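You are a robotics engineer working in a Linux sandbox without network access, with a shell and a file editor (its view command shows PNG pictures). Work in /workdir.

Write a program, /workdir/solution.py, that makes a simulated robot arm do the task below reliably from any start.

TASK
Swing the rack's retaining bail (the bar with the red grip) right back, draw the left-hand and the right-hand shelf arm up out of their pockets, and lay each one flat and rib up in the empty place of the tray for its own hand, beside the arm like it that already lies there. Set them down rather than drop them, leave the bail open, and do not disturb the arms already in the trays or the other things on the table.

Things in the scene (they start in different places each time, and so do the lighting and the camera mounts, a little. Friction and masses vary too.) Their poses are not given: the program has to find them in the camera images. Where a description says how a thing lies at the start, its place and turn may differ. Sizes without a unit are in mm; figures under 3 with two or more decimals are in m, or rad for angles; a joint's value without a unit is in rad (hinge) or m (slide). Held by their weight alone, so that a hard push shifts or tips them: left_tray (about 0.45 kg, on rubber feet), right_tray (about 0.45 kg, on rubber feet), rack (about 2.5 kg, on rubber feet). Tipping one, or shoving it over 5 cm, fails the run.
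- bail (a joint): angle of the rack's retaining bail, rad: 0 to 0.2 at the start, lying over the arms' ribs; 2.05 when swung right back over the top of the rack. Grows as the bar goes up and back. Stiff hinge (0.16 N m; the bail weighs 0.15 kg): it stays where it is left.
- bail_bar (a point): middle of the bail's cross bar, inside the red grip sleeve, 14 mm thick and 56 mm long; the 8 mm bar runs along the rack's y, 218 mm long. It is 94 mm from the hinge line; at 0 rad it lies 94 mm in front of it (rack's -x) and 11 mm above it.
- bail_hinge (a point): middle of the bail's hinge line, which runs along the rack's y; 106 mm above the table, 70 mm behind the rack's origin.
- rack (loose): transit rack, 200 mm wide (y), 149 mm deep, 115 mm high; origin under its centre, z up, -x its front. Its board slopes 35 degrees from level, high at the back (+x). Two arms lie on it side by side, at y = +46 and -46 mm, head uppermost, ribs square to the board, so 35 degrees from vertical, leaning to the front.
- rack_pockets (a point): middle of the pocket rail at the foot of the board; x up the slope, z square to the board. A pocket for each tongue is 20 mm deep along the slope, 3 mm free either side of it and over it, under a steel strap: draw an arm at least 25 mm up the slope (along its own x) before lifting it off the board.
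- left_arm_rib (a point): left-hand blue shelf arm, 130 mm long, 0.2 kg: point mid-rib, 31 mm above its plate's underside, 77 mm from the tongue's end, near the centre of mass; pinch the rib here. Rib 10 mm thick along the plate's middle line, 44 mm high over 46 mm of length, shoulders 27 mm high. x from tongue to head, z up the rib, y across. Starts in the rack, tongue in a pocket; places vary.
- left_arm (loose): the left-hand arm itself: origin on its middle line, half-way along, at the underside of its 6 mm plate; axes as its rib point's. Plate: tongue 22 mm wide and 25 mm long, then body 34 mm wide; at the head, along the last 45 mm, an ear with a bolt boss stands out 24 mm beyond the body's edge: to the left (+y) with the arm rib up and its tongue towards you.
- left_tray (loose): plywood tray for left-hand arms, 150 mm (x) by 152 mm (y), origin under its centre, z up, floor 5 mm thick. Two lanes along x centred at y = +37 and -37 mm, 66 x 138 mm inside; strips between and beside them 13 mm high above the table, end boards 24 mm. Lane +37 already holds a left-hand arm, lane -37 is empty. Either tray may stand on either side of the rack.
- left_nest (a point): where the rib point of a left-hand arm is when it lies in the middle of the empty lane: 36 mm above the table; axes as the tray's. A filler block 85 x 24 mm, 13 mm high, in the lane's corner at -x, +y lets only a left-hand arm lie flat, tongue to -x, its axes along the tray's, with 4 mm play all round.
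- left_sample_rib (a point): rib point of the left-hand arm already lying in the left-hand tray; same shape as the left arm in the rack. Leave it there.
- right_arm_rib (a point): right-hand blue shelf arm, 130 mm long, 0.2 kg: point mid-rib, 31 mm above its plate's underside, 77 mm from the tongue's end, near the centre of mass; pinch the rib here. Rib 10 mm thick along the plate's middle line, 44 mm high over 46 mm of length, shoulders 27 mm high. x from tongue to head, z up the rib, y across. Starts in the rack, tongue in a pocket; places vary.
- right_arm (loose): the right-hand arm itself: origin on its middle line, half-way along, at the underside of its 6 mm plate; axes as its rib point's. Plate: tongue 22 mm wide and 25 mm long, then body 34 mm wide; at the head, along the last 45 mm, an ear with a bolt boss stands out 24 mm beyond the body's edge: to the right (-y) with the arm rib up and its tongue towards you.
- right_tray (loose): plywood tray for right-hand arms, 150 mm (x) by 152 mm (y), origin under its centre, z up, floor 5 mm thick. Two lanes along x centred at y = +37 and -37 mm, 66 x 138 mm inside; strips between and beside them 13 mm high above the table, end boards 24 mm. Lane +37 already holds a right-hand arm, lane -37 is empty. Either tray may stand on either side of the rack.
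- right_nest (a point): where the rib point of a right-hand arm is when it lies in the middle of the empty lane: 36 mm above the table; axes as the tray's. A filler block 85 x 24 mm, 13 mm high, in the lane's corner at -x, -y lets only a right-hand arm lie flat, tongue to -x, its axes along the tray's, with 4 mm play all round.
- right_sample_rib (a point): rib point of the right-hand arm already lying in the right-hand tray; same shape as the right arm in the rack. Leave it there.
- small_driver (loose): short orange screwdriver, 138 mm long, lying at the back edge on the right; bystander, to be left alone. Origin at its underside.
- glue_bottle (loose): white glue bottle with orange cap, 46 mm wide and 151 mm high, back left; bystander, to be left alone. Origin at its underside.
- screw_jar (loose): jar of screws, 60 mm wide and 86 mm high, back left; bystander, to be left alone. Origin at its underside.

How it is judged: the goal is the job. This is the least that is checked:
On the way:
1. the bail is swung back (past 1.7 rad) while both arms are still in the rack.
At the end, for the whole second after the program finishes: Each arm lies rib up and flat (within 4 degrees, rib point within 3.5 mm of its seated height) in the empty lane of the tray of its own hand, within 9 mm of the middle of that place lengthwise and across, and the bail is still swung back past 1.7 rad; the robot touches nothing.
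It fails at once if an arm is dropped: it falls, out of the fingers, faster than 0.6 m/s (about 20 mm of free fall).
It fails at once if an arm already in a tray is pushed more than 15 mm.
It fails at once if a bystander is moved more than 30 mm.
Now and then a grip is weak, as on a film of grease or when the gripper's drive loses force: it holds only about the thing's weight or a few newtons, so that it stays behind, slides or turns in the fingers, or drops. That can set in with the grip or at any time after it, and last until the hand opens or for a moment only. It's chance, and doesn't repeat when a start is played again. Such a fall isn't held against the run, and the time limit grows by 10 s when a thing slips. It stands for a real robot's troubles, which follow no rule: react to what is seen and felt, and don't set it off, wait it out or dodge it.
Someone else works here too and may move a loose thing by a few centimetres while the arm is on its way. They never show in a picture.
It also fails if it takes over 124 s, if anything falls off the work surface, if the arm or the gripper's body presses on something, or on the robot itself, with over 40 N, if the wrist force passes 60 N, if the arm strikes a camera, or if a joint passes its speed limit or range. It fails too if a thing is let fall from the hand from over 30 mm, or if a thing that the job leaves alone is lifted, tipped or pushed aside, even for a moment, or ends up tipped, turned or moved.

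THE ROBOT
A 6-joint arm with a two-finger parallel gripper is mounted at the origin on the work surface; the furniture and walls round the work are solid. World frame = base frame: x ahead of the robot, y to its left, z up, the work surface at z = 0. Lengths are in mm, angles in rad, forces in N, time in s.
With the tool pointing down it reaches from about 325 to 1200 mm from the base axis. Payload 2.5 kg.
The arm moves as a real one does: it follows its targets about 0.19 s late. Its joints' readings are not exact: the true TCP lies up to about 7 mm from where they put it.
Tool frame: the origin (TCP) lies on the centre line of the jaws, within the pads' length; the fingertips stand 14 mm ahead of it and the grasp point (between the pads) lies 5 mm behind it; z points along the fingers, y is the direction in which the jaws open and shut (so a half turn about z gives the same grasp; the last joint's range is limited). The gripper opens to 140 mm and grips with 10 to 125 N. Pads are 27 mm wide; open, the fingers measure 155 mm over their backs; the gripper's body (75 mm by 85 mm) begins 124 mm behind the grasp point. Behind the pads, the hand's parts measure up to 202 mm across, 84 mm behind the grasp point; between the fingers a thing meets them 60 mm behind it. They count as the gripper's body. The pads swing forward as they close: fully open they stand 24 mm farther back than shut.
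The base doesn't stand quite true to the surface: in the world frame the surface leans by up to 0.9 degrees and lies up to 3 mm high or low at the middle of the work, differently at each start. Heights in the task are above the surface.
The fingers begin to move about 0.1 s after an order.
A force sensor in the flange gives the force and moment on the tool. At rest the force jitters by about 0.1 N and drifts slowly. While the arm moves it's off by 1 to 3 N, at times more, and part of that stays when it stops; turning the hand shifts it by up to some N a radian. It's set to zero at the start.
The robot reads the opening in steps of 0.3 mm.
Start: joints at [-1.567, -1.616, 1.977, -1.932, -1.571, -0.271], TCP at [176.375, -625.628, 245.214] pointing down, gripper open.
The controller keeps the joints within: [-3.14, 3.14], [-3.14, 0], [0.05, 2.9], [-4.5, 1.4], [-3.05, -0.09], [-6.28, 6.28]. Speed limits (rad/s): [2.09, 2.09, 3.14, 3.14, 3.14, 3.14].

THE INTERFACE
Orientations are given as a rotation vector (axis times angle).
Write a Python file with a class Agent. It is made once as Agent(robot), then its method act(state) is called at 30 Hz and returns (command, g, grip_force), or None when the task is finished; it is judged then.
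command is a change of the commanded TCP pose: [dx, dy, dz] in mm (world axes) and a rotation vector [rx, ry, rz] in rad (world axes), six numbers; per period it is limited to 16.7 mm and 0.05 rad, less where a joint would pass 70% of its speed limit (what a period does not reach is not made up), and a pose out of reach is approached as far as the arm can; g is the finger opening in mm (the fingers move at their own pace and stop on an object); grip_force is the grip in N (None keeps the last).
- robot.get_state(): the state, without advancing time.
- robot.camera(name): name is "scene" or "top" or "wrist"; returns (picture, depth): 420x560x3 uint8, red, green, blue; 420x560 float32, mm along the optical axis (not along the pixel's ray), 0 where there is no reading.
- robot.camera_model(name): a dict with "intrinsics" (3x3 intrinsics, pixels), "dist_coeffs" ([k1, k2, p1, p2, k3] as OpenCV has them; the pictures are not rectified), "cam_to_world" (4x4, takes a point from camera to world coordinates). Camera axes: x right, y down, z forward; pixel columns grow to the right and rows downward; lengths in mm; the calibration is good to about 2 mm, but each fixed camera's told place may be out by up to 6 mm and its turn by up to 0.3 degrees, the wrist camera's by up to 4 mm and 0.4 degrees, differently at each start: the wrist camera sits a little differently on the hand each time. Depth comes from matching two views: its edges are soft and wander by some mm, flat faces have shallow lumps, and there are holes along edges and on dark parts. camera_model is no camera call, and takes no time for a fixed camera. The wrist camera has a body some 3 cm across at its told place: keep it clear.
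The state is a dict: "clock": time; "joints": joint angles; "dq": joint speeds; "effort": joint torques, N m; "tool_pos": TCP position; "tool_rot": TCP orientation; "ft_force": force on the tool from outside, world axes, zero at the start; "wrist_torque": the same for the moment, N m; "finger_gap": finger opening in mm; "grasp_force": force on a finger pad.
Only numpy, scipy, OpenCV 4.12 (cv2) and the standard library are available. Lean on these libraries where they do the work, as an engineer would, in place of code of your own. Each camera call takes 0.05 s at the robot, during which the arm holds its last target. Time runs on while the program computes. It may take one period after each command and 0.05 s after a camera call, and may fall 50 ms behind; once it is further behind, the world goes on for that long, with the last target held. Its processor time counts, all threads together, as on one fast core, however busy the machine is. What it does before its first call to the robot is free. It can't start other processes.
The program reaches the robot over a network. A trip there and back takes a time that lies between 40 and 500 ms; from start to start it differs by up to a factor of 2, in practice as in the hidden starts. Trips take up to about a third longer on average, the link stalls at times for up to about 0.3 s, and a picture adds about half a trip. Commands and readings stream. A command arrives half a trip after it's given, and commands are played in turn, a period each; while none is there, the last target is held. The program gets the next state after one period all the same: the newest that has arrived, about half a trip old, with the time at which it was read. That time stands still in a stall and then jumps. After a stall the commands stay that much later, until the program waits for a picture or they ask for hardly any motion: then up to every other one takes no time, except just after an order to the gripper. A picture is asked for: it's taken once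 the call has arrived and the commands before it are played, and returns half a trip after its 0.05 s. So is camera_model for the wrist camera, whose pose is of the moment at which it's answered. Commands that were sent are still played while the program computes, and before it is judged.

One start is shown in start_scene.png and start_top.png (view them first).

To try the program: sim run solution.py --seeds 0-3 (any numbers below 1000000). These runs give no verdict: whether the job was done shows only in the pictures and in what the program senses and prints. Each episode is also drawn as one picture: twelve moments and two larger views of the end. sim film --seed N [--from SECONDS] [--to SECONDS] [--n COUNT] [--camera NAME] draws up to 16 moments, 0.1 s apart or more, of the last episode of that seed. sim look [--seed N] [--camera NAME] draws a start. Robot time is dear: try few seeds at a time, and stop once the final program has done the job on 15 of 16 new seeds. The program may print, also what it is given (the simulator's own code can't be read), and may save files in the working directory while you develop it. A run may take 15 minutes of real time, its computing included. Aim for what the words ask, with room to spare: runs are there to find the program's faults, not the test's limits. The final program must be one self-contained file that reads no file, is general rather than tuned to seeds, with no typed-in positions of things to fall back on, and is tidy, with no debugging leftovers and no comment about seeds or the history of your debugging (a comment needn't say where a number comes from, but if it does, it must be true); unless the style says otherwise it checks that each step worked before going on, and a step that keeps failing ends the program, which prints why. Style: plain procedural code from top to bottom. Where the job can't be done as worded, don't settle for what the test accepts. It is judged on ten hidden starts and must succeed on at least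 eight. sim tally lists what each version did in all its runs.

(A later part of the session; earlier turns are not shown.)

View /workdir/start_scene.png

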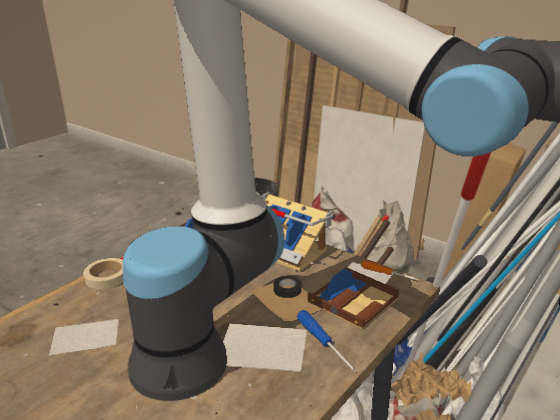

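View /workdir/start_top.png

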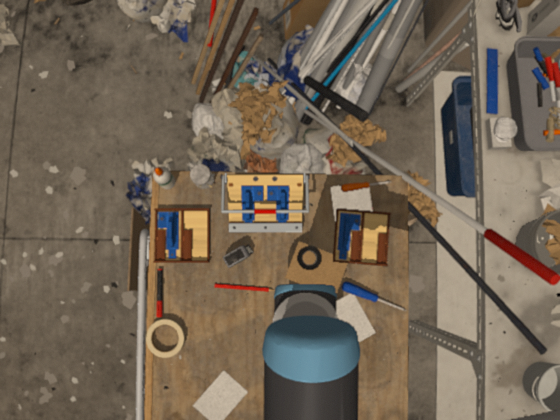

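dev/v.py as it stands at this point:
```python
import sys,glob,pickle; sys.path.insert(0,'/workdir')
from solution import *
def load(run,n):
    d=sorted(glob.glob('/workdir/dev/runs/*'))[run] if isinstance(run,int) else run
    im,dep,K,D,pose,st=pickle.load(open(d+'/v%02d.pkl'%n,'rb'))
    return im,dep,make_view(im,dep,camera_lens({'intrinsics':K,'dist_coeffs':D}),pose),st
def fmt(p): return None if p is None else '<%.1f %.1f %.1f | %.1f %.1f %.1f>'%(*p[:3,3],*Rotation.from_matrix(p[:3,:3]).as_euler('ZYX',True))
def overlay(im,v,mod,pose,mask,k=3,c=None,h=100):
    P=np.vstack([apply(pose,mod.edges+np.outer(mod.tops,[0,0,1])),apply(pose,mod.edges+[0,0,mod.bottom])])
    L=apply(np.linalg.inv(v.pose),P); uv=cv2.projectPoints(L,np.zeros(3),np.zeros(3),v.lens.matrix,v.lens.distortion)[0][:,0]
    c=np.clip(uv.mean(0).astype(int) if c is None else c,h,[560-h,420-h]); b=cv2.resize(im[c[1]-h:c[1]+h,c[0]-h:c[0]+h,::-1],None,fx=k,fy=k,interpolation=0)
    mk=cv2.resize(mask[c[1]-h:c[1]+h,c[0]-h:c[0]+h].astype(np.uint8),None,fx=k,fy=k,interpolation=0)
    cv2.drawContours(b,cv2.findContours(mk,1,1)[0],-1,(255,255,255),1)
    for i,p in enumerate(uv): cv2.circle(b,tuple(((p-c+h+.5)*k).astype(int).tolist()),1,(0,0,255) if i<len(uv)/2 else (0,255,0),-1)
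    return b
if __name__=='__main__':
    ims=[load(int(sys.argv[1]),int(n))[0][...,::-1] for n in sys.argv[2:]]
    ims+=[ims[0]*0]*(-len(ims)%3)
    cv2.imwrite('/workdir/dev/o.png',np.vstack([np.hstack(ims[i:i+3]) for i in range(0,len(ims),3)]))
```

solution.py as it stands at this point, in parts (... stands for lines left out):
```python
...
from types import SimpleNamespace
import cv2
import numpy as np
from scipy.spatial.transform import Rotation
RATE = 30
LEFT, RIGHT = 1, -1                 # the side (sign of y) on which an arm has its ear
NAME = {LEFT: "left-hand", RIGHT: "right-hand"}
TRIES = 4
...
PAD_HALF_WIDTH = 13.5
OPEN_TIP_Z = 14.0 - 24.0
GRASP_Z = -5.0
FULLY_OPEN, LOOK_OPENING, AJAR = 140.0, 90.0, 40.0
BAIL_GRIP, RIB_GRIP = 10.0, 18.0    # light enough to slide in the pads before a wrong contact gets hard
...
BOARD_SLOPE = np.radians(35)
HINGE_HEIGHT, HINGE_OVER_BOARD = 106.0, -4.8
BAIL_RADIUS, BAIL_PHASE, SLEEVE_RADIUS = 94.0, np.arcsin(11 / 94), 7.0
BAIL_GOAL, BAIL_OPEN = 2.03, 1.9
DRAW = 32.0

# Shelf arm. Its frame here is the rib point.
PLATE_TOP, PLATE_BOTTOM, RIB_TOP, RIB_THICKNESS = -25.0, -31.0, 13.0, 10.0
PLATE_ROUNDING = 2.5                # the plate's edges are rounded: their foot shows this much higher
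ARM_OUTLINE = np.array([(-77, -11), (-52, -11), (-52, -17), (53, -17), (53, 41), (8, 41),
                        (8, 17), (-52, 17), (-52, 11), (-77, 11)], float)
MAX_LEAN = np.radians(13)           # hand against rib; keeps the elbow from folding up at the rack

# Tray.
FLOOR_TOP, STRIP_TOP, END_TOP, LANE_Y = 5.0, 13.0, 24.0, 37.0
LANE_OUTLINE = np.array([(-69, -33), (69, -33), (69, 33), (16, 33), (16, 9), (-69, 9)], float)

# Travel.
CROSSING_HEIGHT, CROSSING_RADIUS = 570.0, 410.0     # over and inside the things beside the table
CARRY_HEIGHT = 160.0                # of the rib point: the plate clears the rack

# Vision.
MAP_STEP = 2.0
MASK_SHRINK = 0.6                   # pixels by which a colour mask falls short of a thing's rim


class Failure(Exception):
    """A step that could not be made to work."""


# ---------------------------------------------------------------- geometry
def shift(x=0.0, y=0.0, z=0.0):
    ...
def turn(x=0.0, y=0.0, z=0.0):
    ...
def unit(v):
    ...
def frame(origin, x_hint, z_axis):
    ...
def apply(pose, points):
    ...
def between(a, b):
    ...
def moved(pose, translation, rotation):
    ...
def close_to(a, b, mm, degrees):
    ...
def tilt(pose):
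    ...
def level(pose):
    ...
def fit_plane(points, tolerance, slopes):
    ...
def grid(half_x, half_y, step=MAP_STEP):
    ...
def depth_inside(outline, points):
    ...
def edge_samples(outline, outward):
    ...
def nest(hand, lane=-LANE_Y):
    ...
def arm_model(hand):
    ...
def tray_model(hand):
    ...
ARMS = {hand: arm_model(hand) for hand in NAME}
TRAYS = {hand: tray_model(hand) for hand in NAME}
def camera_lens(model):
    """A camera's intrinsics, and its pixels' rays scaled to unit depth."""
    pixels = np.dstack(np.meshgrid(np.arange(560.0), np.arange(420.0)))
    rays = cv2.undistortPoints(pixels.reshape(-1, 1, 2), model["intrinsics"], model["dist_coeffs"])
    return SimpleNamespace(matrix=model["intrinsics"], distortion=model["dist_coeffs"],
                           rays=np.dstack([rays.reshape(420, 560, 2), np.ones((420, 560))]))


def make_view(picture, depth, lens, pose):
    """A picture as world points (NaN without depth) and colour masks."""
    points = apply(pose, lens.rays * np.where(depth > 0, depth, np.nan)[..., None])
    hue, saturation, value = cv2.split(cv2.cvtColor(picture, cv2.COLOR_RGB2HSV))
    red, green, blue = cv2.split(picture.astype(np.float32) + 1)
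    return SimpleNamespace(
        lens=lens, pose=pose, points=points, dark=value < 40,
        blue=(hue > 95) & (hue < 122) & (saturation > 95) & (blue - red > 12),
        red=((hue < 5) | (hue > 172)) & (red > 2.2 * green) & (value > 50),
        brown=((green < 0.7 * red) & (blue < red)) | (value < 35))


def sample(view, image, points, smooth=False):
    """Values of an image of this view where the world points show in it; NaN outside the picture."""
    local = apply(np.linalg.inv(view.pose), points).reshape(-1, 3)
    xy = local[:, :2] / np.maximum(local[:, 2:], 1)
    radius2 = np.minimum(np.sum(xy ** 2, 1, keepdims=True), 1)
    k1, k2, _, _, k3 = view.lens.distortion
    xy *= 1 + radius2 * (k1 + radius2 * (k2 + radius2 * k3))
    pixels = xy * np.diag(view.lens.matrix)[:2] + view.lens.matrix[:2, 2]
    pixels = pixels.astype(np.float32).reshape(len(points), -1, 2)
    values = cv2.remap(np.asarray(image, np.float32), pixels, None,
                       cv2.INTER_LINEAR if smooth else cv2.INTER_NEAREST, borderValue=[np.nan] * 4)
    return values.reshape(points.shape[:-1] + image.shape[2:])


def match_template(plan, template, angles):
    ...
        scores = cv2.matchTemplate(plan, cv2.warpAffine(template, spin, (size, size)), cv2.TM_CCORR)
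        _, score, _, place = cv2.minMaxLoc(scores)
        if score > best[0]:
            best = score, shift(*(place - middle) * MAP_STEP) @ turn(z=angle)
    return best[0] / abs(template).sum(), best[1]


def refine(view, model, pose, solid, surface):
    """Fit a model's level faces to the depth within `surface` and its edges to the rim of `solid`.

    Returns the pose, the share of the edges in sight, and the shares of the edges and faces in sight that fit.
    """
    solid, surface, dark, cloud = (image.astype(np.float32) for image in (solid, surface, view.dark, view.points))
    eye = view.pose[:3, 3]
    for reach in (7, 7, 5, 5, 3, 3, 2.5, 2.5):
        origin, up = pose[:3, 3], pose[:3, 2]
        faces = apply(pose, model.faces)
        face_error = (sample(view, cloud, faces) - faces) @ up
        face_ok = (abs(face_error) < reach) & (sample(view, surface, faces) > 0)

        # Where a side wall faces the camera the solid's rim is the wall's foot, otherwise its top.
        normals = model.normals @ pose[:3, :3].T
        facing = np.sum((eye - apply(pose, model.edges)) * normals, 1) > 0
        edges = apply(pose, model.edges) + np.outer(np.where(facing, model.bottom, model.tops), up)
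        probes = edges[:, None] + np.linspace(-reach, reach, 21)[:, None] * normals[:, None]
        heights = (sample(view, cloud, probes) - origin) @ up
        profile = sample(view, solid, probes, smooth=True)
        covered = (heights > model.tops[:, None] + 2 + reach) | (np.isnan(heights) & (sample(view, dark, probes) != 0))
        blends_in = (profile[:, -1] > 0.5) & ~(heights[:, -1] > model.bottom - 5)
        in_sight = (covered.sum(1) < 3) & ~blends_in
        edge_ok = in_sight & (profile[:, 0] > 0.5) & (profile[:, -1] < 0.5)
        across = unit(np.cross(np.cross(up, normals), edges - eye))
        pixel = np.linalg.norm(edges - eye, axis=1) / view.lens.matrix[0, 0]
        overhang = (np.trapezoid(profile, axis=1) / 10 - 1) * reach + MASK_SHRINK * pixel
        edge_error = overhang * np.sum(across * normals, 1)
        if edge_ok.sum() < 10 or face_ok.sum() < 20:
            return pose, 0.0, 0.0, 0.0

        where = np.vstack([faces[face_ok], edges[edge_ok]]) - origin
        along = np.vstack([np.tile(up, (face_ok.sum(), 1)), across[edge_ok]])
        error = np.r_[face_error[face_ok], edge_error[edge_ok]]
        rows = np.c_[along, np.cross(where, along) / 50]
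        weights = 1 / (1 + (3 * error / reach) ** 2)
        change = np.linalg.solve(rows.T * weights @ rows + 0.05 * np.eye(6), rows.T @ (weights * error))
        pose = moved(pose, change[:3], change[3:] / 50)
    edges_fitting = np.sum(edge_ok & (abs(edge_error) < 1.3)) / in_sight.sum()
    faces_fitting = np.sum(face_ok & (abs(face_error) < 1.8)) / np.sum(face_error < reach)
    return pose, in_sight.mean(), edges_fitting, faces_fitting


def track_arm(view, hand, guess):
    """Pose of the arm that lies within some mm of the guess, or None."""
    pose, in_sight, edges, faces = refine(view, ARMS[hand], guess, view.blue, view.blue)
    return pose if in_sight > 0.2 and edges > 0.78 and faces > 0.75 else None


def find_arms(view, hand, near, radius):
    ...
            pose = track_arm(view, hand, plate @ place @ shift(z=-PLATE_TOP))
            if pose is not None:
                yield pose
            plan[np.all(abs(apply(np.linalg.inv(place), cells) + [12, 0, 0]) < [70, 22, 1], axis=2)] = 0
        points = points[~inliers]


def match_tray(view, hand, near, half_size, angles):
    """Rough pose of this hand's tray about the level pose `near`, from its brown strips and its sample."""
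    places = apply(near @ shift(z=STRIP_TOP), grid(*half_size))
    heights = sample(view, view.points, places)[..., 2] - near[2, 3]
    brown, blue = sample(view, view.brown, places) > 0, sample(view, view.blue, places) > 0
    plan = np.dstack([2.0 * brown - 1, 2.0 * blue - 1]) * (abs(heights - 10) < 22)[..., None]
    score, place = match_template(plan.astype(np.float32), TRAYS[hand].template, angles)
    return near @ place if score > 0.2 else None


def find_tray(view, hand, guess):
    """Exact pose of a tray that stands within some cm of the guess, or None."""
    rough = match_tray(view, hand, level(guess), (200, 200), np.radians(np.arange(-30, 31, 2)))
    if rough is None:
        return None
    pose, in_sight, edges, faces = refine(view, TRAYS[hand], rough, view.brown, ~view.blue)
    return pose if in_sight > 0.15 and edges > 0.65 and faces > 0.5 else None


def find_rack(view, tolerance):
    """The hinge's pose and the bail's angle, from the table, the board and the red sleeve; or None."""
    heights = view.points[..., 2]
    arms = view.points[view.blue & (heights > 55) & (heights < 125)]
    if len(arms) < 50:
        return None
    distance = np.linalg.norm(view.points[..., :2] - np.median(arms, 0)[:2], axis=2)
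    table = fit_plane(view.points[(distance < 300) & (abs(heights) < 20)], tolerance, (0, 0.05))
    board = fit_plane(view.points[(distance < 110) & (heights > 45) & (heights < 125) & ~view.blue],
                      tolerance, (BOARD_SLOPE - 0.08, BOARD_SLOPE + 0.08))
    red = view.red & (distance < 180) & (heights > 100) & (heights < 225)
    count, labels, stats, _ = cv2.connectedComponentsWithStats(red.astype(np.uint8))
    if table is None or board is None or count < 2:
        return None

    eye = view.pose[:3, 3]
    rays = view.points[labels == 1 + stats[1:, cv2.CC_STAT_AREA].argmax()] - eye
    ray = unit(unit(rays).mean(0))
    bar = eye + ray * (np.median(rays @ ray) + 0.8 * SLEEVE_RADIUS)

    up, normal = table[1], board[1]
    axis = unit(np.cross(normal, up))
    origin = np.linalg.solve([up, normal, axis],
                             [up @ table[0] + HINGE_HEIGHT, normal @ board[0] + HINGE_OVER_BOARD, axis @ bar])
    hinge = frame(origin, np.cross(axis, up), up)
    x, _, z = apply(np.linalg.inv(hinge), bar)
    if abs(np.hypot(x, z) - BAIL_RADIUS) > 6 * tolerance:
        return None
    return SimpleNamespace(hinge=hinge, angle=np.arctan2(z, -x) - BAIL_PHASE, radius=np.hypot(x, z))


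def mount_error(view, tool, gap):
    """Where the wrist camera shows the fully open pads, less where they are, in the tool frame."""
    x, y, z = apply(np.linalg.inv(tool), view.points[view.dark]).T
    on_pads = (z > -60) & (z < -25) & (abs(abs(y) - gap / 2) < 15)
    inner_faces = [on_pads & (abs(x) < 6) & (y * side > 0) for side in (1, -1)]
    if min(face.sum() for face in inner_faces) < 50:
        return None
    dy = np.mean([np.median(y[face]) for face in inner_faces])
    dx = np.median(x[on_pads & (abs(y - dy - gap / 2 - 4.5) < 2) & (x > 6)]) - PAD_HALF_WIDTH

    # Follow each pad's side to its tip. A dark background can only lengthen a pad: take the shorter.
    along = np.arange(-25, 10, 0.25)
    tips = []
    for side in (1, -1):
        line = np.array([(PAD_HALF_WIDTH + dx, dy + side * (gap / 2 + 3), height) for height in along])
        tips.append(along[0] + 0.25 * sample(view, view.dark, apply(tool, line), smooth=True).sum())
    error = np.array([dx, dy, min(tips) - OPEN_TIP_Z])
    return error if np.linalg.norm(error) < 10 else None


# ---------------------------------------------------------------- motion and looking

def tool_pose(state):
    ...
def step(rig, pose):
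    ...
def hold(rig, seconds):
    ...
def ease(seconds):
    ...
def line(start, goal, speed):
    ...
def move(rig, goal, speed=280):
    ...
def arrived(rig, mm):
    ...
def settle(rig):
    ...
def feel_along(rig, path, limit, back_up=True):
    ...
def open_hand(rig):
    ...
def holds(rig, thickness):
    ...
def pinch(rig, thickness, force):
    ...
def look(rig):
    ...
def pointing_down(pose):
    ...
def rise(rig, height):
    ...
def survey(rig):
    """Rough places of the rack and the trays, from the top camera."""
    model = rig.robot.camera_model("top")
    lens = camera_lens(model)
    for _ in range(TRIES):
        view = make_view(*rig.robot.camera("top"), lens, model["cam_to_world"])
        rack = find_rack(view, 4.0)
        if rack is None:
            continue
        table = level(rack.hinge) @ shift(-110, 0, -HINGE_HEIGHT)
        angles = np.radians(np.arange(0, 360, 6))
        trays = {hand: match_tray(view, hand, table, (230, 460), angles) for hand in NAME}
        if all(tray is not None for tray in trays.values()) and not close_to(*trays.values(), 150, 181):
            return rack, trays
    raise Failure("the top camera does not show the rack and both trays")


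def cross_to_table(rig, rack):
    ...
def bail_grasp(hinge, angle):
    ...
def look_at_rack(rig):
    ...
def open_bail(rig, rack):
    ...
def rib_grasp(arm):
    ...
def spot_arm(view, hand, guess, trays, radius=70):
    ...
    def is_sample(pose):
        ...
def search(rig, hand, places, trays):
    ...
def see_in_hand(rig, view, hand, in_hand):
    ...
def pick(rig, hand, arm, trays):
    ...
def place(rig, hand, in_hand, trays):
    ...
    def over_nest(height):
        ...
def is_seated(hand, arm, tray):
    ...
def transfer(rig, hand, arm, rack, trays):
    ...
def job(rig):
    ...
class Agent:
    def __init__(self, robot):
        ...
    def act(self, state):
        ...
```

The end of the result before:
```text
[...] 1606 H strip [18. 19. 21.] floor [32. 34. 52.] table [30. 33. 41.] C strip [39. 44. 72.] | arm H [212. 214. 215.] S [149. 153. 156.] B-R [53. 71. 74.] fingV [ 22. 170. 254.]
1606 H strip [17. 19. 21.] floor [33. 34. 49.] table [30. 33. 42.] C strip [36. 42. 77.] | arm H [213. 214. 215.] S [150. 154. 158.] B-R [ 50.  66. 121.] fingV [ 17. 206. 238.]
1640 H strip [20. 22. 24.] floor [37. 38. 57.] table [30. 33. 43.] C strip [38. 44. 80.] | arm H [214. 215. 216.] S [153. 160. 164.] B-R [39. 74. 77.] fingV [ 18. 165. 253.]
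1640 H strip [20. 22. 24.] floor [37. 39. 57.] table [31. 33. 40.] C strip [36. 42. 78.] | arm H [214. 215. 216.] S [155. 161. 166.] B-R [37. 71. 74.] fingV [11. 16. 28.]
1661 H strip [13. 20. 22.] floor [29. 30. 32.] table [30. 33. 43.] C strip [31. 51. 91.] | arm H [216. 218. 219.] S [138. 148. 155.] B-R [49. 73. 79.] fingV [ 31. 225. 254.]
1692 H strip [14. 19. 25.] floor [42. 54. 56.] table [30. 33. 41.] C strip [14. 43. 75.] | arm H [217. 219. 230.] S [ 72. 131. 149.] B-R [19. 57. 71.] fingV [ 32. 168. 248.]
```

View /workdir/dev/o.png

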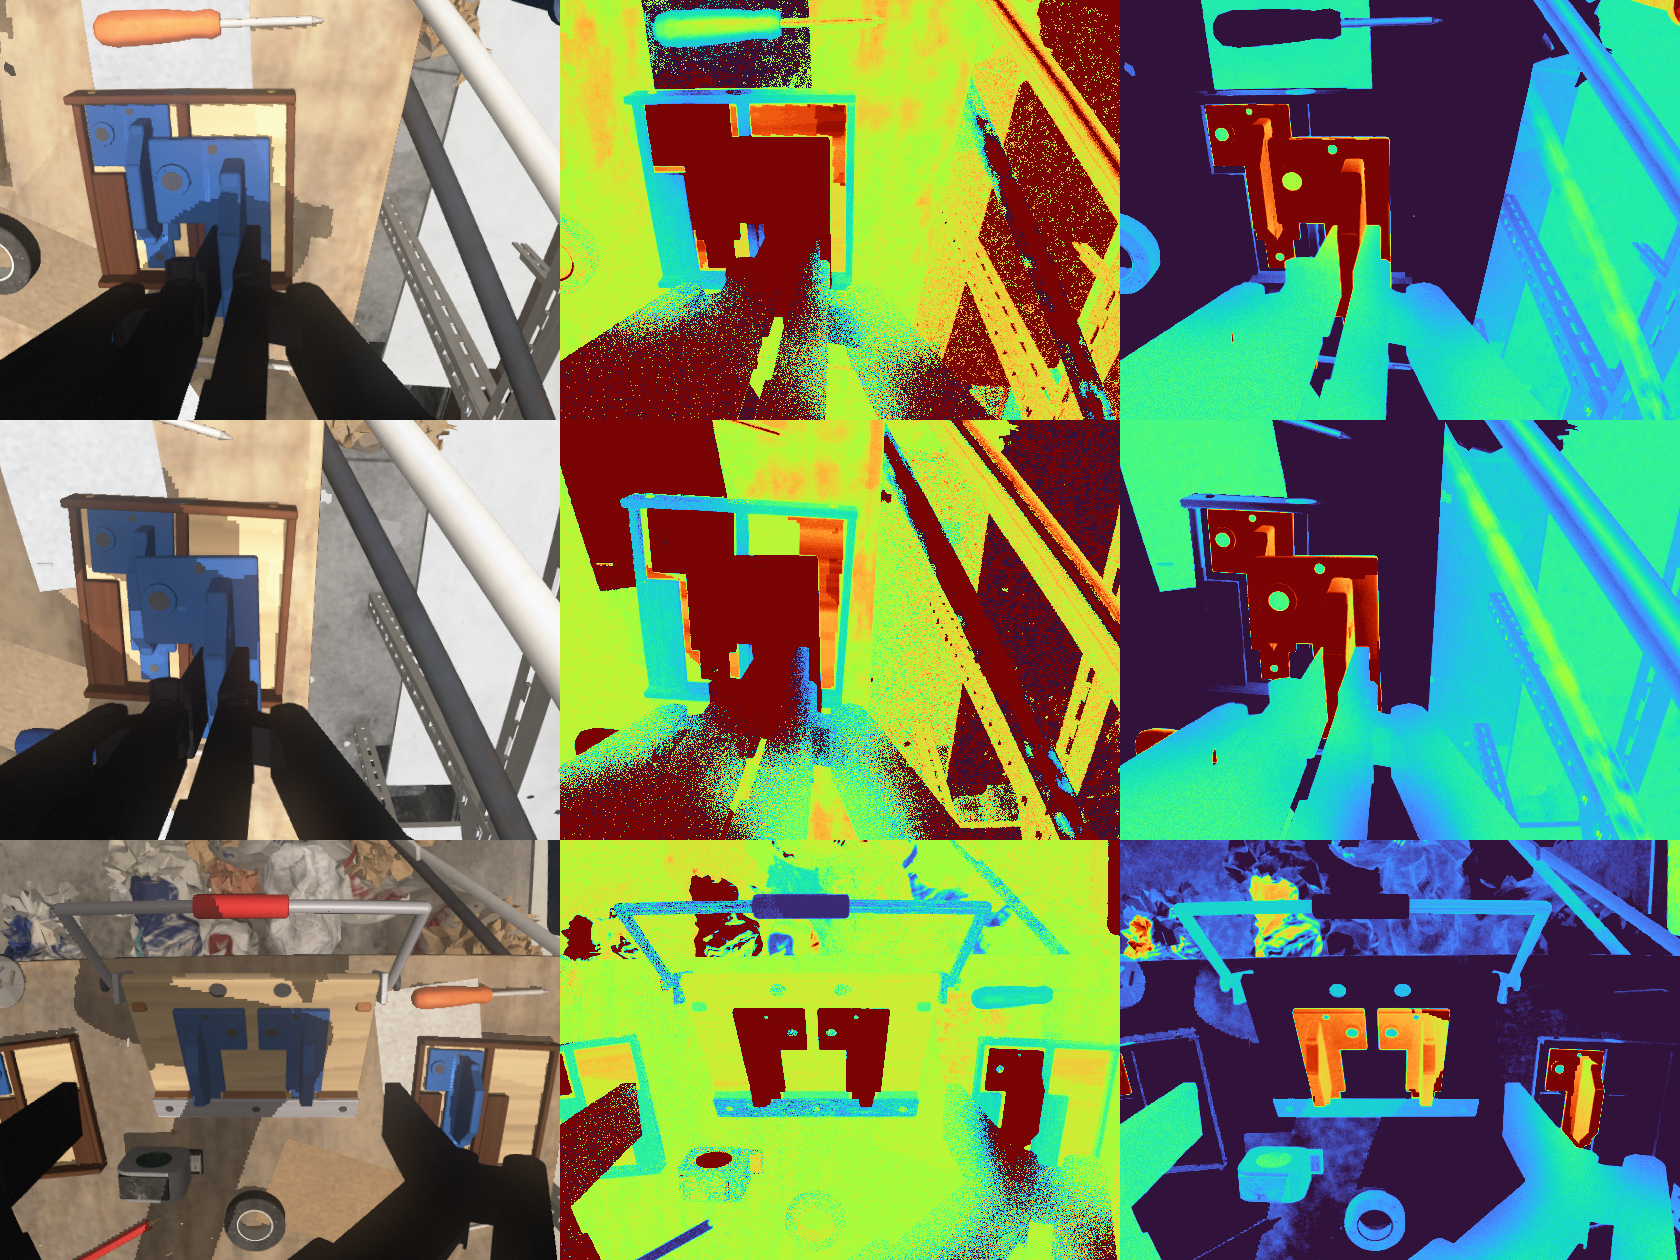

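```bash
cd /workdir; python3 - <<'E'
s=open('solution.py').read()
def rep(a,b):
    global s
    assert s.count(a)==1,a
    s=s.replace(a,b)
def span(a,b,new):
    global s
    i=s.index(a); j=s.index(b,i); s=s[:i]+new+s[j:]
rep("MASK_SHRINK = 0.6                   # pixels by which a colour mask falls short of a thing's rim\n","EDGE_CONTRAST = 18                  # least step in tone, of 255, that counts as an edge\n")
span("def make_view","def sample",'''def make_view(picture, depth, lens, pose):
    """A picture as world points (NaN without depth), tones and colour masks.

    Glare adds a pale veil, so colours are told by hue and by differences between channels.
    """
    points = apply(pose, lens.rays * np.where(depth > 0, depth, np.nan)[..., None])
    colours = picture.astype(np.float32)
    red, green, blue = cv2.split(colours)
    hue, saturation, value = cv2.split(cv2.cvtColor(colours, cv2.COLOR_RGB2HSV))
    hue = (hue + 60) % 360 - 60
    return SimpleNamespace(
        lens=lens, pose=pose, points=points.astype(np.float32), darkness=255 - green, blueness=blue - red,
        blue=(hue > 195) & (hue < 245) & (saturation > 0.17) & (blue - red > 10),
        red=(hue > -16) & (hue < 10) & (red - green > 35),
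        brown=(hue < 26.5) & (red - blue > 10),
        black=value < 60)


''')
span("def refine","def track_arm",'''def edge_place(profiles):
    """Where (0 to 1) tone profiles step down from their first value to their last; NaN if they do not."""
    first, last = profiles[:, :1], profiles[:, -1:]
    share = (profiles - last) / np.maximum(first - last, 1)
    places = np.trapezoid(np.clip(3 * share - 1, 0, 1), axis=1) / (profiles.shape[1] - 1)
    return np.where((first - last)[:, 0] > EDGE_CONTRAST, places, np.nan)


def refine(view, model, pose, tone, surface):
    """Fit a model's level faces to the depth within `surface`, and its edges to where `tone` drops.

    Returns the pose, the share of the edges in sight, and the shares of the edges and faces in sight that fit.
    """
    surface, black = surface.astype(np.float32), view.black.astype(np.float32)
    eye = view.pose[:3, 3]
    for reach in (7, 7, 5, 5, 3, 3, 2.5, 2.5):
        origin, up = pose[:3, 3], pose[:3, 2]
        faces = apply(pose, model.faces)
        face_error = (sample(view, view.points, faces) - faces) @ up
        face_ok = (abs(face_error) < reach) & (sample(view, surface, faces) > 0)

        # Where a side wall faces the camera the outline is the wall's foot, otherwise its top.
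        normals = model.normals @ pose[:3, :3].T
        facing = np.sum((eye - apply(pose, model.edges)) * normals, 1) > 0
        edges = apply(pose, model.edges) + np.outer(np.where(facing, model.bottom, model.tops), up)
        probes = edges[:, None] + np.linspace(-reach, reach, 21)[:, None] * normals[:, None]
        heights = (sample(view, view.points, probes) - origin) @ up
        covered = np.where(np.isnan(heights), sample(view, black, probes) != 0,
                           heights > model.tops[:, None] + 2 + reach)
        blends_in = (sample(view, surface, probes[:, -1]) > 0) & ~(heights[:, -1] > model.bottom - 5)
        in_sight = (covered.sum(1) < 3) & ~blends_in
        overhang = (2 * edge_place(sample(view, tone, probes, smooth=True)) - 1) * reach
        across = unit(np.cross(np.cross(up, normals), edges - eye))
        edge_error = overhang * np.sum(across * normals, 1)
        edge_ok = in_sight & np.isfinite(edge_error)
        if edge_ok.sum() < 10 or face_ok.sum() < 20:
            return pose, 0.0, 0.0, 0.0

        where = np.vstack([faces[face_ok], edges[edge_ok]]) - origin
        along = np.vstack([np.tile(up, (face_ok.sum(), 1)), across[edge_ok]])
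        error = np.r_[face_error[face_ok], edge_error[edge_ok]]
        rows = np.c_[along, np.cross(where, along) / 50]
        weights = 1 / (1 + (3 * error / reach) ** 2)
        change = np.linalg.solve(rows.T * weights @ rows + 0.05 * np.eye(6), rows.T @ (weights * error))
        pose = moved(pose, change[:3], change[3:] / 50)
    edges_fitting = np.sum(edge_ok & (abs(edge_error) < 1.3)) / in_sight.sum()
    faces_fitting = np.sum(face_ok & (abs(face_error) < 1.8)) / np.sum(face_error < reach)
    return pose, in_sight.mean(), edges_fitting, faces_fitting


''')
rep("guess, view.blue, view.blue)","guess, view.blueness, view.blue)")
rep("rough, view.brown, ~view.blue)","rough, view.darkness, ~view.blue)")
rep("def match_tray(",'''def find_table(view, near, tolerance):
    """The pose `near` laid onto the table's surface, or None."""
    origin = near[:3, 3]
    around = (np.linalg.norm(view.points[..., :2] - origin[:2], axis=2) < 280) & (abs(view.points[..., 2]) < 25)
    plane = fit_plane(view.points[around], tolerance, (0, 0.04))
    if plane is None:
        return None
    centre, up, _ = plane
    return frame(origin + up * ((centre - origin) @ up), near[:3, 0], up)


def match_tray(''')
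rep("about the level pose `near`,","about `near`, a pose on the table,")
rep("heights = sample(view, view.points, places)[..., 2] - near[2, 3]","heights = (sample(view, view.points, places) - near[:3, 3]) @ near[:3, 2]")
rep("""    rough = match_tray(view, hand, level(guess), (200, 200), np.radians(np.arange(-30, 31, 2)))
""","""    table = find_table(view, guess, 1.5)
    rough = None if table is None else match_tray(view, hand, table, (200, 200), np.radians(np.arange(-30, 31, 2)))
""")
rep("""    distance = np.linalg.norm(view.points[..., :2] - np.median(arms, 0)[:2], axis=2)
    table = fit_plane(view.points[(distance < 300) & (abs(heights) < 20)], tolerance, (0, 0.05))
""","""    middle = np.median(arms, 0)
    distance = np.linalg.norm(view.points[..., :2] - middle[:2], axis=2)
    table = find_table(view, shift(*middle), tolerance)
""")
rep("up, normal = table[1], board[1]","up, normal = table[:3, 2], board[1]")
rep("up @ table[0] + HINGE","up @ table[:3, 3] + HINGE")
rep("table = level(rack.hinge) @ shift(-110, 0, -HINGE_HEIGHT)","table = rack.hinge @ shift(-110, 0, -HINGE_HEIGHT)")
rep("view.points[view.dark]).T","view.points.reshape(-1, 3)).T")
span("    # Follow each pad's side","    return error if",'''    # Follow each pad's side to its tip.
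    along = np.linspace(OPEN_TIP_Z - 12, OPEN_TIP_Z + 12, 49)
    lines = np.array([[(PAD_HALF_WIDTH + dx, dy + side * (gap / 2 + 3), z) for z in along] for side in (1, -1)])
    tips = edge_place(sample(view, view.darkness, apply(tool, lines), smooth=True))
    if np.isnan(tips).all():
        return None
    error = np.array([dx, dy, 24 * (np.nanmean(tips) - 0.5)])
''')
rep("PLATE_ROUNDING = 2.5","PLATE_ROUNDING = 2.0")
open('solution.py','w').write(s)
E
cat > dev/replay.py <<'E'
from v import *
import solution as S, re, os
from multiprocessing import Pool
np.set_printoptions(precision=1,suppress=True,linewidth=200)
Q=[]; r0=S.refine
def rf(*a):
    o=r0(*a); Q.append(o[1:]); return o
S.refine=rf
q=lambda:'[%.2f %.2f %.2f]'%tuple(Q[-1]) if Q else ''
def one(d):
    out=['== '+d]; N=len(glob.glob(d+'/v*'))
    im,dep,v,st=load(d,1); rack=find_rack(v,4.)
    trays={h:match_tray(v,h,rack.hinge@shift(-110,0,-106),(230,460),np.radians(np.arange(-30,31,6))) for h in NAME}
    out.append(' top '+fmt(rack.hinge)+' '.join(fmt(t) for t in trays.values()))
    ntray={1:0,-1:0}; done=False
    for n in range(2,N+1):
        im,dep,v,st=load(d,n); tool=tool_pose(st); gap=st['finger_gap']; Q.clear()
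        if gap>138:
            r=find_rack(v,1.5); out.append(' %d mount %s rack %s'%(n,mount_error(v,tool,gap),r and (fmt(r.hinge),round(float(r.angle),2),round(float(r.radius),1))))
            if r and r.angle>1.9 and not done:
                done=True
                for h in NAME: out.append('    arm %s %s'%(fmt(next(find_arms(v,h,(r.hinge@shift(-80,0,-15))[:3,3],60),None)),q()))
        for h in NAME:
            if np.linalg.norm(tool[:2,3]-trays[h][:2,3])<110 and tool[2,3]<130 and ntray[h]<3:
                ntray[h]+=1; T=find_tray(v,h,trays[h]); l=' %d tray %s %s'%(n,fmt(T),q())
                if gap<12:
                    a=track_arm(v,h,tool@np.linalg.inv(pointing_down(turn(y=MAX_LEAN))@shift(z=5))); l+=' hand %s %s'%(a is not None and fmt(np.linalg.inv(tool)@a),q())
                elif T is not None:
                    a=track_arm(v,h,T@nest(h)); l+=' seat %s %s'%(a is not None and fmt(np.linalg.inv(T@nest(h))@a),q())
                out.append(l)
    return '\n'.join(out)
with Pool(4) as p: print('\n'.join(p.map(one,sorted(glob.glob('runs/*'))[int(sys.argv[1]):])))
E
cd dev; OMP_NUM_THREADS=1 python3 replay.py 0
```

```text
== runs/17992154172_1357
 top <540.0 87.8 106.2 | -3.2 0.8 0.0><414.1 333.3 2.2 | -3.2 0.8 0.0> <404.9 -189.0 1.7 | -3.2 0.8 0.0>
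 2 mount [ 2.3 -0.5  3.3] rack ('<543.4 86.1 102.2 | -3.4 0.9 -0.0>', 0.19, 93.4)
 3 mount [0.  0.  2.3] rack ('<543.0 88.4 103.2 | -3.4 0.9 -0.0>', 0.19, 93.5)
 4 mount [ 0.1  0.1 -0.4] rack ('<543.0 88.3 103.1 | -3.3 0.9 -0.0>', 0.19, 93.4)
 5 mount [-0.   0.   0.4] rack ('<542.5 88.3 103.3 | -3.2 1.0 -0.1>', 0.9, 93.8)
 6 mount [0.  0.  1.1] rack ('<542.8 88.4 103.3 | -3.1 0.9 -0.0>', 0.9, 93.1)
 7 mount [-0.1 -0.2  0.4] rack ('<542.6 88.6 103.3 | -3.3 1.0 -0.1>', 1.1, 93.9)
 8 mount [ 0.1 -0.1  2.4] rack ('<542.7 88.1 103.2 | -3.2 0.9 -0.0>', 1.1, 93.1)
 9 mount [ 0.2 -0.  -0.6] rack ('<542.2 87.5 103.2 | -3.1 1.0 -0.1>', 2.03, 94.6)
    arm <458.8 46.5 91.6 | -3.4 -33.7 0.6> [0.90 1.00 0.97]
    arm <464.0 137.8 91.7 | -3.7 -34.1 1.0> [0.77 0.99 0.99]
 15 tray <417.1 330.1 -1.7 | -5.5 1.0 -0.4> [0.55 0.99 0.93] hand <0.4 -0.3 -4.9 | -0.2 13.2 179.7> [0.44 1.00 0.95]
 16 tray <417.5 329.7 -1.6 | -5.5 1.0 -0.2> [0.51 0.98 0.95] hand <0.5 -0.1 -5.3 | 0.1 12.7 -180.0> [0.57 1.00 0.98]
 17 tray <416.9 330.0 -1.6 | -5.6 1.0 -0.3> [0.86 0.98 0.95] seat <2.3 -0.5 0.3 | 0.4 -0.2 0.2> [0.84 1.00 0.97]
 20 tray <408.3 -192.7 0.1 | -0.8 0.8 0.2> [0.48 0.82 0.99] hand <0.2 0.2 -5.2 | -0.5 12.8 -179.8> [0.53 1.00 0.98]
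 21 tray <408.6 -192.9 0.2 | -0.9 0.9 0.3> [0.44 0.74 0.99] hand <0.3 0.2 -5.1 | -0.3 12.7 -179.8> [0.57 1.00 0.97]
 22 tray <408.1 -192.7 0.2 | -1.0 0.9 0.3> [0.85 0.88 0.99] seat <2.0 -0.7 0.2 | 0.1 0.0 0.2> [0.84 1.00 0.96]
== runs/17992157800_1472
 top <533.0 95.1 95.2 | 1.7 0.1 0.5><401.8 328.2 -8.5 | 1.7 0.1 0.5> <409.1 -181.8 -12.9 | -4.3 0.2 0.5>
 2 mount [3.7 0.1 2.5] rack ('<532.2 87.8 98.6 | 0.1 0.4 0.8>', 0.07, 93.4)
 3 mount [-0.  -0.   1.1] rack ('<532.2 91.5 100.2 | 0.1 0.4 0.8>', 0.07, 93.5)
 4 mount [0.  0.1 0.6] rack ('<532.2 93.1 100.0 | -0.1 0.4 0.8>', 2.02, 95.8)
    arm <451.9 46.1 87.7 | -0.6 -34.6 1.0> [0.88 0.99 0.98]
    arm <452.2 138.5 89.3 | -0.8 -34.8 0.5> [0.74 0.97 0.96]
 7 tray <400.9 325.1 -1.8 | 1.4 0.4 0.4> [0.49 0.95 0.96] hand <0.4 0.1 -5.9 | 0.3 12.2 -179.9> [0.43 1.00 0.97]
 8 tray <400.6 324.9 -1.7 | 1.7 0.4 0.4> [0.51 0.98 0.97] hand <0.3 0.1 -5.9 | 0.3 12.4 179.9> [0.56 1.00 0.98]
 9 tray <400.1 325.1 -1.7 | 1.2 0.5 0.4> [0.87 0.98 0.94] seat <1.6 -0.4 0.2 | 0.3 -0.1 -0.0> [0.84 1.00 0.97]
 12 tray <406.2 -183.2 -8.0 | -2.6 0.2 1.0> [0.44 0.98 0.99] hand <0.4 0.2 -5.6 | 0.5 13.0 -180.0> [0.56 1.00 0.97]
 13 tray <406.3 -183.3 -7.8 | -2.6 0.2 1.0> [0.44 0.97 0.99] hand <0.2 0.3 -5.5 | 0.2 13.2 -179.7> [0.57 1.00 0.98]
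 14 tray <405.7 -183.1 -7.9 | -2.8 0.3 1.0> [0.85 0.98 0.99] seat <1.8 -0.8 0.3 | 0.1 -0.0 0.4> [0.84 1.00 0.96]
== runs/17992157800_1473
 top <537.5 86.9 108.3 | 4.2 0.9 -0.1><397.8 -186.3 4.9 | -1.8 0.8 -0.2> <364.8 284.5 4.4 | 4.2 0.9 -0.1>
 2 mount [ 0.7  0.6 -3.2] rack ('<531.0 85.7 106.7 | 3.7 0.9 0.4>', 0.18, 93.2)
 3 mount [-0.   0.   0.3] rack ('<531.5 86.4 103.2 | 3.7 0.9 0.4>', 0.18, 93.2)
 4 mount [ 0.1 -0.2 -0.4] rack ('<530.4 86.3 103.1 | 3.6 1.1 0.4>', 2.03, 95.3)
    arm <453.4 35.0 91.9 | 3.2 -33.7 1.5> [0.88 1.00 0.97]
    arm <447.5 127.4 92.2 | 3.1 -34.0 0.3> [0.78 0.99 0.98]
 7 tray <395.1 -185.4 -0.7 | -3.3 0.9 0.6> [0.52 0.98 0.99] hand <-0.0 -0.3 -5.0 | 0.0 13.2 -180.0> [0.44 1.00 0.97]
 8 tray None [0.51 0.56 0.98] hand <0.0 -0.2 -5.0 | 0.2 13.4 180.0> [0.57 1.00 0.98]
 9 tray <394.5 -185.4 -0.8 | -3.5 0.9 0.6> [0.87 0.97 0.97] seat <2.3 -0.5 0.2 | 0.5 0.1 0.1> [0.84 1.00 0.96]
 12 tray <365.1 285.2 0.6 | 5.1 1.1 0.3> [0.47 0.83 0.97] hand <0.3 -0.1 -5.3 | -0.2 12.9 179.9> [0.57 1.00 0.98]
 13 tray <365.1 284.8 0.8 | 5.3 1.1 0.2> [0.43 0.98 0.97] hand <0.3 -0.1 -5.4 | -0.1 12.9 -179.9> [0.56 1.00 0.98]
 14 tray <364.4 285.1 0.7 | 4.9 1.3 0.2> [0.84 0.98 1.00] seat <2.2 -0.2 0.2 | -0.1 -0.2 -0.1> [0.84 1.00 0.96]
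== runs/17992157800_1476
 top <540.1 14.9 108.6 | -14.9 -0.5 1.0><374.1 282.3 4.3 | 3.1 -0.8 0.8> <407.8 -183.8 -2.3 | -2.9 -0.7 0.9>
 2 mount [ 1.1 -1.8 -0.2] rack ('<534.3 13.8 105.0 | -15.0 0.2 1.0>', 0.18, 93.7)
 3 mount [-0.  -0.   1.5] rack ('<532.9 15.3 101.6 | -15.0 0.2 1.0>', 0.18, 93.7)
 4 mount [-0.1  0.1  0.4] rack ('<531.3 14.0 101.5 | -15.1 0.4 0.7>', 2.03, 94.6)
    arm <441.5 -9.0 89.2 | -15.7 -34.5 0.6> [0.88 1.00 0.97]
    arm <465.4 79.6 89.7 | -15.7 -34.4 0.6> [0.76 1.00 0.94]
 7 tray <369.8 279.7 -1.2 | 4.9 0.2 0.5> [0.50 0.89 0.98] hand <-0.1 -0.0 -4.7 | -0.2 13.1 179.7> [0.43 1.00 0.96]
 8 tray <369.7 279.5 -1.2 | 5.2 0.2 0.6> [0.52 0.70 0.98] hand <-0.1 0.1 -4.6 | 0.0 13.1 179.8> [0.57 1.00 0.98]
 9 tray <369.6 279.6 -1.3 | 4.8 0.2 0.6> [0.87 0.85 0.99] seat <1.7 -0.5 0.3 | 0.2 -0.0 0.0> [0.83 1.00 0.96]
 12 tray <401.2 -186.4 -6.6 | -4.0 0.1 1.1> [0.48 0.98 0.96] hand <-0.9 0.2 -3.9 | -0.5 12.5 179.8> [0.50 1.00 0.97]
 13 tray <401.1 -186.4 -6.6 | -3.9 0.1 1.0> [0.43 0.98 0.98] hand <-0.8 0.1 -4.1 | -0.4 12.2 179.6> [0.48 1.00 0.97]
 14 tray <401.4 -186.5 -6.7 | -3.9 -0.0 1.0> [0.45 0.94 0.99] hand <-0.9 0.2 -3.8 | -0.4 12.5 179.8> [0.56 1.00 0.97]
== runs/17992159842_1607
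 top <533.9 94.3 106.4 | -2.0 0.3 -0.1><413.1 -193.8 1.6 | -8.0 0.2 -0.2> <387.8 331.4 0.5 | -2.0 0.3 -0.1>
 2 mount [-1.9  0.8  1. ] rack ('<536.7 93.4 99.7 | -2.8 0.4 -0.2>', 0.16, 93.3)
 3 mount [ 0.  -0.   1.1] rack ('<537.4 91.4 99.5 | -2.8 0.4 -0.2>', 0.16, 93.2)
 4 mount [-0.  -0.3  0.9] rack ('<537.9 90.0 100.4 | -2.8 0.1 -0.6>', 2.03, 93.6)
    arm <454.5 48.5 88.0 | -2.7 -34.6 -0.5> [0.88 1.00 0.98]
    arm <459.1 139.6 87.1 | -2.7 -35.1 -0.1> [0.76 1.00 0.96]
 7 tray <418.2 -196.8 -4.9 | -6.6 -0.2 -0.3> [0.60 0.76 0.98] hand <-0.7 -0.2 -4.8 | 0.0 12.9 179.5> [0.41 1.00 0.97]
 8 tray <414.2 -196.3 -4.8 | -7.0 -0.1 -0.3> [0.52 0.72 0.98] hand <-0.7 -0.2 -4.7 | -0.0 13.0 179.6> [0.42 1.00 0.98]
 9 tray None [0.52 0.62 0.97] hand <-0.9 -0.1 -4.4 | 0.4 13.3 179.8> [0.55 1.00 0.97]
 13 tray <396.4 331.3 -8.0 | -0.4 0.1 -1.0> [0.54 0.85 0.96] hand <-0.3 -0.1 -5.0 | -0.1 12.6 179.7> [0.55 1.00 0.97]
 14 tray <396.5 331.3 -7.9 | -0.4 0.1 -1.0> [0.47 0.83 0.96] hand <-0.4 0.0 -4.8 | -0.0 12.8 179.9> [0.56 1.00 0.98]
 15 tray <396.2 331.2 -8.2 | 0.1 -0.0 -1.1> [0.43 0.82 0.95] hand <-0.4 0.1 -4.8 | -0.3 13.0 179.9> [0.56 1.00 0.98]
== runs/17992159844_1609
 top <546.3 98.6 117.8 | 4.8 0.3 -0.9><410.2 -149.5 16.4 | 4.8 0.3 -0.9> <385.5 332.1 8.3 | -7.2 0.1 -1.0>
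 2 mount [1.2 0.9 2. ] rack ('<532.5 87.8 102.2 | 2.2 1.1 -0.5>', 0.11, 93.2)
 3 mount [-0.  -0.   2.4] rack ('<533.4 89.1 101.9 | 2.2 1.1 -0.5>', 0.11, 93.2)
 4 mount [ 0.2  0.1 -1.1] rack ('<534.3 89.2 102.3 | 2.0 0.7 -0.3>', 2.02, 94.5)
    arm <455.1 40.2 91.1 | 2.2 -34.0 -0.2> [0.88 1.00 0.97]
    arm <451.7 131.9 90.4 | 2.1 -33.8 -0.2> [0.74 0.99 0.95]
 7 tray <403.6 -156.9 -0.6 | 5.9 0.5 -0.0> [0.52 0.98 0.98] hand <-0.9 -0.0 -5.0 | 0.2 12.7 -179.9> [0.40 1.00 0.96]
 8 tray <403.7 -156.8 -0.7 | 6.0 0.5 -0.1> [0.57 0.99 0.98] hand <-1.1 0.1 -4.7 | 0.1 13.2 -179.7> [0.38 1.00 0.98]
== runs/17992159846_1603
 top <544.2 39.2 114.6 | -0.5 0.0 -0.7><412.3 -193.0 11.5 | -0.5 0.0 -0.7> <388.6 335.2 5.0 | -6.5 -0.1 -0.7>
 2 mount [ 0.5 -1.8 -2.1] rack ('<541.1 40.7 105.0 | -0.5 0.9 0.0>', 0.07, 93.7)
 3 mount [-0.  -0.   1.6] rack ('<539.2 41.1 101.2 | -0.5 0.9 0.0>', 0.07, 93.7)
 4 mount [-0.1  0.1  1.5] rack ('<539.8 39.4 101.8 | -0.7 0.7 -0.2>', 2.02, 93.2)
    arm <457.7 -4.9 90.2 | -0.7 -33.8 -0.3> [0.88 0.99 0.97]
    arm <458.6 86.0 89.6 | -0.5 -33.7 0.1> [0.79 0.99 0.96]
 7 tray <410.5 -196.0 -3.6 | -3.0 0.5 0.0> [0.58 0.87 0.99] hand <-0.4 -0.2 -4.5 | 0.3 13.0 179.8> [0.40 1.00 0.97]
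 8 tray <410.7 -196.1 -3.3 | -3.0 0.5 -0.0> [0.59 0.87 0.97] hand <-0.4 -0.2 -4.6 | 0.2 13.0 179.8> [0.38 1.00 0.97]
 12 tray <410.8 -195.9 -3.7 | -3.2 0.5 -0.0> [0.52 0.74 0.98] hand <-0.6 -0.1 -4.4 | 0.7 13.3 179.9> [0.57 1.00 0.97]
 16 tray <387.6 335.3 -4.3 | -4.6 0.8 -0.7> [0.53 0.77 0.85] hand <-0.3 0.1 -4.4 | -0.2 13.1 179.7> [0.53 1.00 0.97]
 17 tray <387.7 335.0 -4.2 | -4.6 0.6 -0.7> [0.53 0.80 0.87] hand <-0.3 0.1 -4.4 | 0.0 13.2 179.9> [0.54 1.00 0.96]
== runs/17992159847_1606
 top <545.7 72.1 107.0 | -11.5 0.5 0.8><393.6 312.6 5.6 | 6.5 0.3 0.9> <394.0 -177.3 -1.8 | -5.5 0.5 0.8>
 2 mount [-0.7 -3.2  3.7] rack ('<542.4 72.9 102.8 | -8.0 0.9 0.3>', 0.11, 93.3)
 3 mount [0.  0.  4.3] rack ('<539.2 72.8 102.3 | -8.0 0.9 0.3>', 0.11, 93.3)
 4 mount [0.  0.  0.4] rack ('<539.2 73.2 102.4 | -8.1 1.0 0.4>', 2.02, 93.8)
    arm <452.2 39.1 90.5 | -8.5 -33.7 1.0> [0.88 0.99 0.98]
    arm <465.1 129.7 91.4 | -8.5 -34.3 0.9> [0.74 0.99 0.96]
 7 tray <391.8 309.3 -0.5 | 4.9 1.0 0.5> [0.51 0.98 0.97] hand <-0.5 -0.2 -5.0 | 0.1 12.8 179.9> [0.40 1.00 0.98]
 8 tray <391.9 309.3 -0.3 | 4.8 1.0 0.5> [0.51 0.99 0.97] hand <-0.6 -0.2 -4.7 | 0.2 13.1 180.0> [0.44 1.00 0.97]
 9 tray <392.0 308.9 -0.4 | 4.9 1.0 0.5> [0.51 0.98 0.98] hand <-0.6 -0.1 -4.9 | 0.4 12.9 179.9> [0.56 1.00 0.97]
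 16 tray <391.1 -181.7 -3.0 | -3.3 0.7 0.7> [0.48 0.96 0.98] hand <-0.2 -0.1 -4.8 | -0.4 13.0 179.8> [0.52 1.00 0.98]
 17 tray <391.1 -182.0 -3.1 | -3.3 0.8 0.8> [0.45 0.95 0.98] hand <-0.1 0.1 -4.9 | -0.1 12.9 -179.7> [0.58 1.00 0.97]
 18 tray <391.0 -181.5 -3.0 | -3.4 0.8 0.8> [0.85 0.96 0.98] seat <0.7 -0.1 0.1 | 0.1 -0.0 -0.4> [0.84 1.00 0.96]
== runs/17992160783_1640
 top <536.8 95.4 109.5 | -1.1 -0.3 -0.1><421.6 329.4 2.5 | -7.1 -0.3 -0.1> <413.1 -126.6 3.4 | -1.1 -0.3 -0.1>
 2 mount [ 2.6 -0.8  0.3] rack ('<538.0 83.0 110.3 | -3.2 -0.4 -0.3>', 0.16, 93.8)
 3 mount [ 0.  -0.   4.6] rack ('<537.3 85.5 106.1 | -3.3 -0.4 -0.3>', 0.16, 93.8)
 4 mount [-0.  -0.1 -0. ] rack ('<537.4 86.1 106.3 | -3.1 -0.2 -0.2>', 2.02, 92.7)
    arm <453.4 45.3 92.8 | -3.4 -35.5 0.2> [0.90 0.99 0.96]
    arm <458.6 136.6 92.8 | -3.3 -34.7 -0.4> [0.76 1.00 0.97]
 7 tray <419.9 324.9 -3.1 | -7.0 -0.1 -0.6> [0.56 0.80 0.96] hand <-0.2 -0.4 -4.8 | 0.2 12.4 -179.8> [0.39 1.00 0.97]
 8 tray <419.8 324.6 -3.3 | -6.8 -0.1 -0.5> [0.52 0.71 0.98] hand <-0.5 -0.3 -4.4 | 0.7 12.9 -179.7> [0.56 1.00 0.97]
 9 tray <419.8 324.8 -3.2 | -7.1 -0.1 -0.5> [0.87 0.80 0.97] seat <1.5 -0.7 0.3 | 0.5 -0.1 0.4> [0.84 1.00 0.96]
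 12 tray <410.1 -131.2 0.5 | -0.1 -0.3 -0.2> [0.50 0.82 0.99] hand <-0.2 -0.4 -4.8 | -0.1 12.6 180.0> [0.51 1.00 0.98]
 13 tray <410.1 -131.1 0.4 | -0.4 -0.3 -0.1> [0.42 0.72 0.97] hand <-0.2 -0.5 -4.7 | 0.2 12.8 179.8> [0.56 1.00 0.98]
 14 tray <409.9 -131.2 0.6 | -0.4 -0.3 -0.1> [0.85 0.81 0.98] seat <1.7 -0.6 0.1 | -0.0 0.2 0.1> [0.84 1.00 0.97]
== runs/17992160999_1661
 top <552.9 80.1 116.4 | 0.6 0.4 0.3><415.7 325.3 12.6 | -5.4 0.4 0.3> <419.0 -184.7 9.8 | 6.6 0.3 0.4>
 2 mount [ 1.3  1.3 -1. ] rack ('<540.1 74.1 103.5 | 0.5 1.1 0.1>', 0.12, 93.2)
 3 mount [-0.  -0.   1.5] rack ('<541.4 75.3 100.6 | 0.5 1.1 0.1>', 0.12, 93.2)
 4 mount [0.1 0.2 0.4] rack ('<542.6 74.2 101.2 | 0.5 0.6 0.1>', 2.01, 94.4)
    arm <461.8 28.2 89.2 | 0.3 -34.0 0.0> [0.88 1.00 0.98]
    arm <461.4 119.5 89.7 | 0.0 -34.6 0.6> [0.74 0.97 0.96]
 7 tray <411.5 321.6 -2.6 | -8.6 0.7 -0.3> [0.56 0.89 0.97] hand <-0.7 0.2 -5.0 | 0.1 13.2 179.9> [0.41 1.00 0.98]
 8 tray <411.6 321.5 -2.7 | -8.7 0.6 -0.3> [0.59 0.91 0.96] hand <-0.6 0.3 -5.2 | 0.1 12.7 -180.0> [0.38 1.00 0.97]
== runs/17992161331_1684
 top <553.8 55.6 104.3 | 2.4 -0.4 -0.9><408.6 -190.2 0.8 | -3.6 -0.5 -0.8> <410.4 302.2 -6.7 | 8.4 -0.3 -0.9>
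 2 mount [-1.   0.4  0.3] rack ('<550.2 38.9 104.0 | -1.4 -0.2 -0.3>', 0.07, 93.4)
 3 mount [-0.  -0.   0.4] rack ('<550.7 38.0 103.9 | -1.4 -0.2 -0.3>', 0.07, 93.4)
 4 mount [ 0.1 -0.2 -0.9] rack ('<550.9 38.8 103.7 | -1.4 -0.1 -0.1>', 2.03, 94.9)
    arm <469.1 -4.9 90.9 | -1.7 -34.8 -0.1> [0.89 1.00 0.97]
    arm <471.7 86.6 91.3 | -1.7 -35.1 0.3> [0.79 0.98 0.95]
 5 mount [ 0.4 -0.1 -1.4] rack ('<551.2 39.4 103.8 | -1.5 -0.1 -0.1>', 2.0, 92.7)
== runs/17992161637_1692
 top <529.6 91.6 109.0 | -6.0 0.0 1.0><386.6 -199.2 -2.3 | 0.0 -0.1 1.0> <405.5 309.5 6.6 | 6.0 -0.2 1.0>
 2 mount [ 1.4 -4.3 -3.8] rack ('<531.1 84.0 103.4 | -5.7 0.1 1.1>', 0.12, 93.8)
 3 mount [0.  0.  0.7] rack ('<527.0 85.9 98.6 | -5.7 0.1 1.0>', 0.12, 93.8)
 4 mount [0.1 0.  1.1] rack ('<525.4 85.7 98.2 | -5.5 0.7 0.8>', 2.02, 94.7)
    arm <440.3 48.4 86.1 | -6.6 -33.7 1.4> [0.88 0.99 0.95]
    arm <449.5 139.6 87.7 | -6.4 -33.6 1.1> [0.76 0.95 0.95]
 7 tray <383.7 -204.6 -10.1 | -3.4 0.5 1.1> [0.62 0.87 0.96] hand <-0.1 -0.3 -4.9 | 0.2 12.7 -180.0> [0.37 1.00 0.97]
 8 tray <383.6 -204.6 -10.1 | -3.4 0.4 1.0> [0.65 0.86 0.97] hand <-0.1 -0.2 -5.3 | 0.1 12.3 -179.9> [0.35 1.00 0.96]
```

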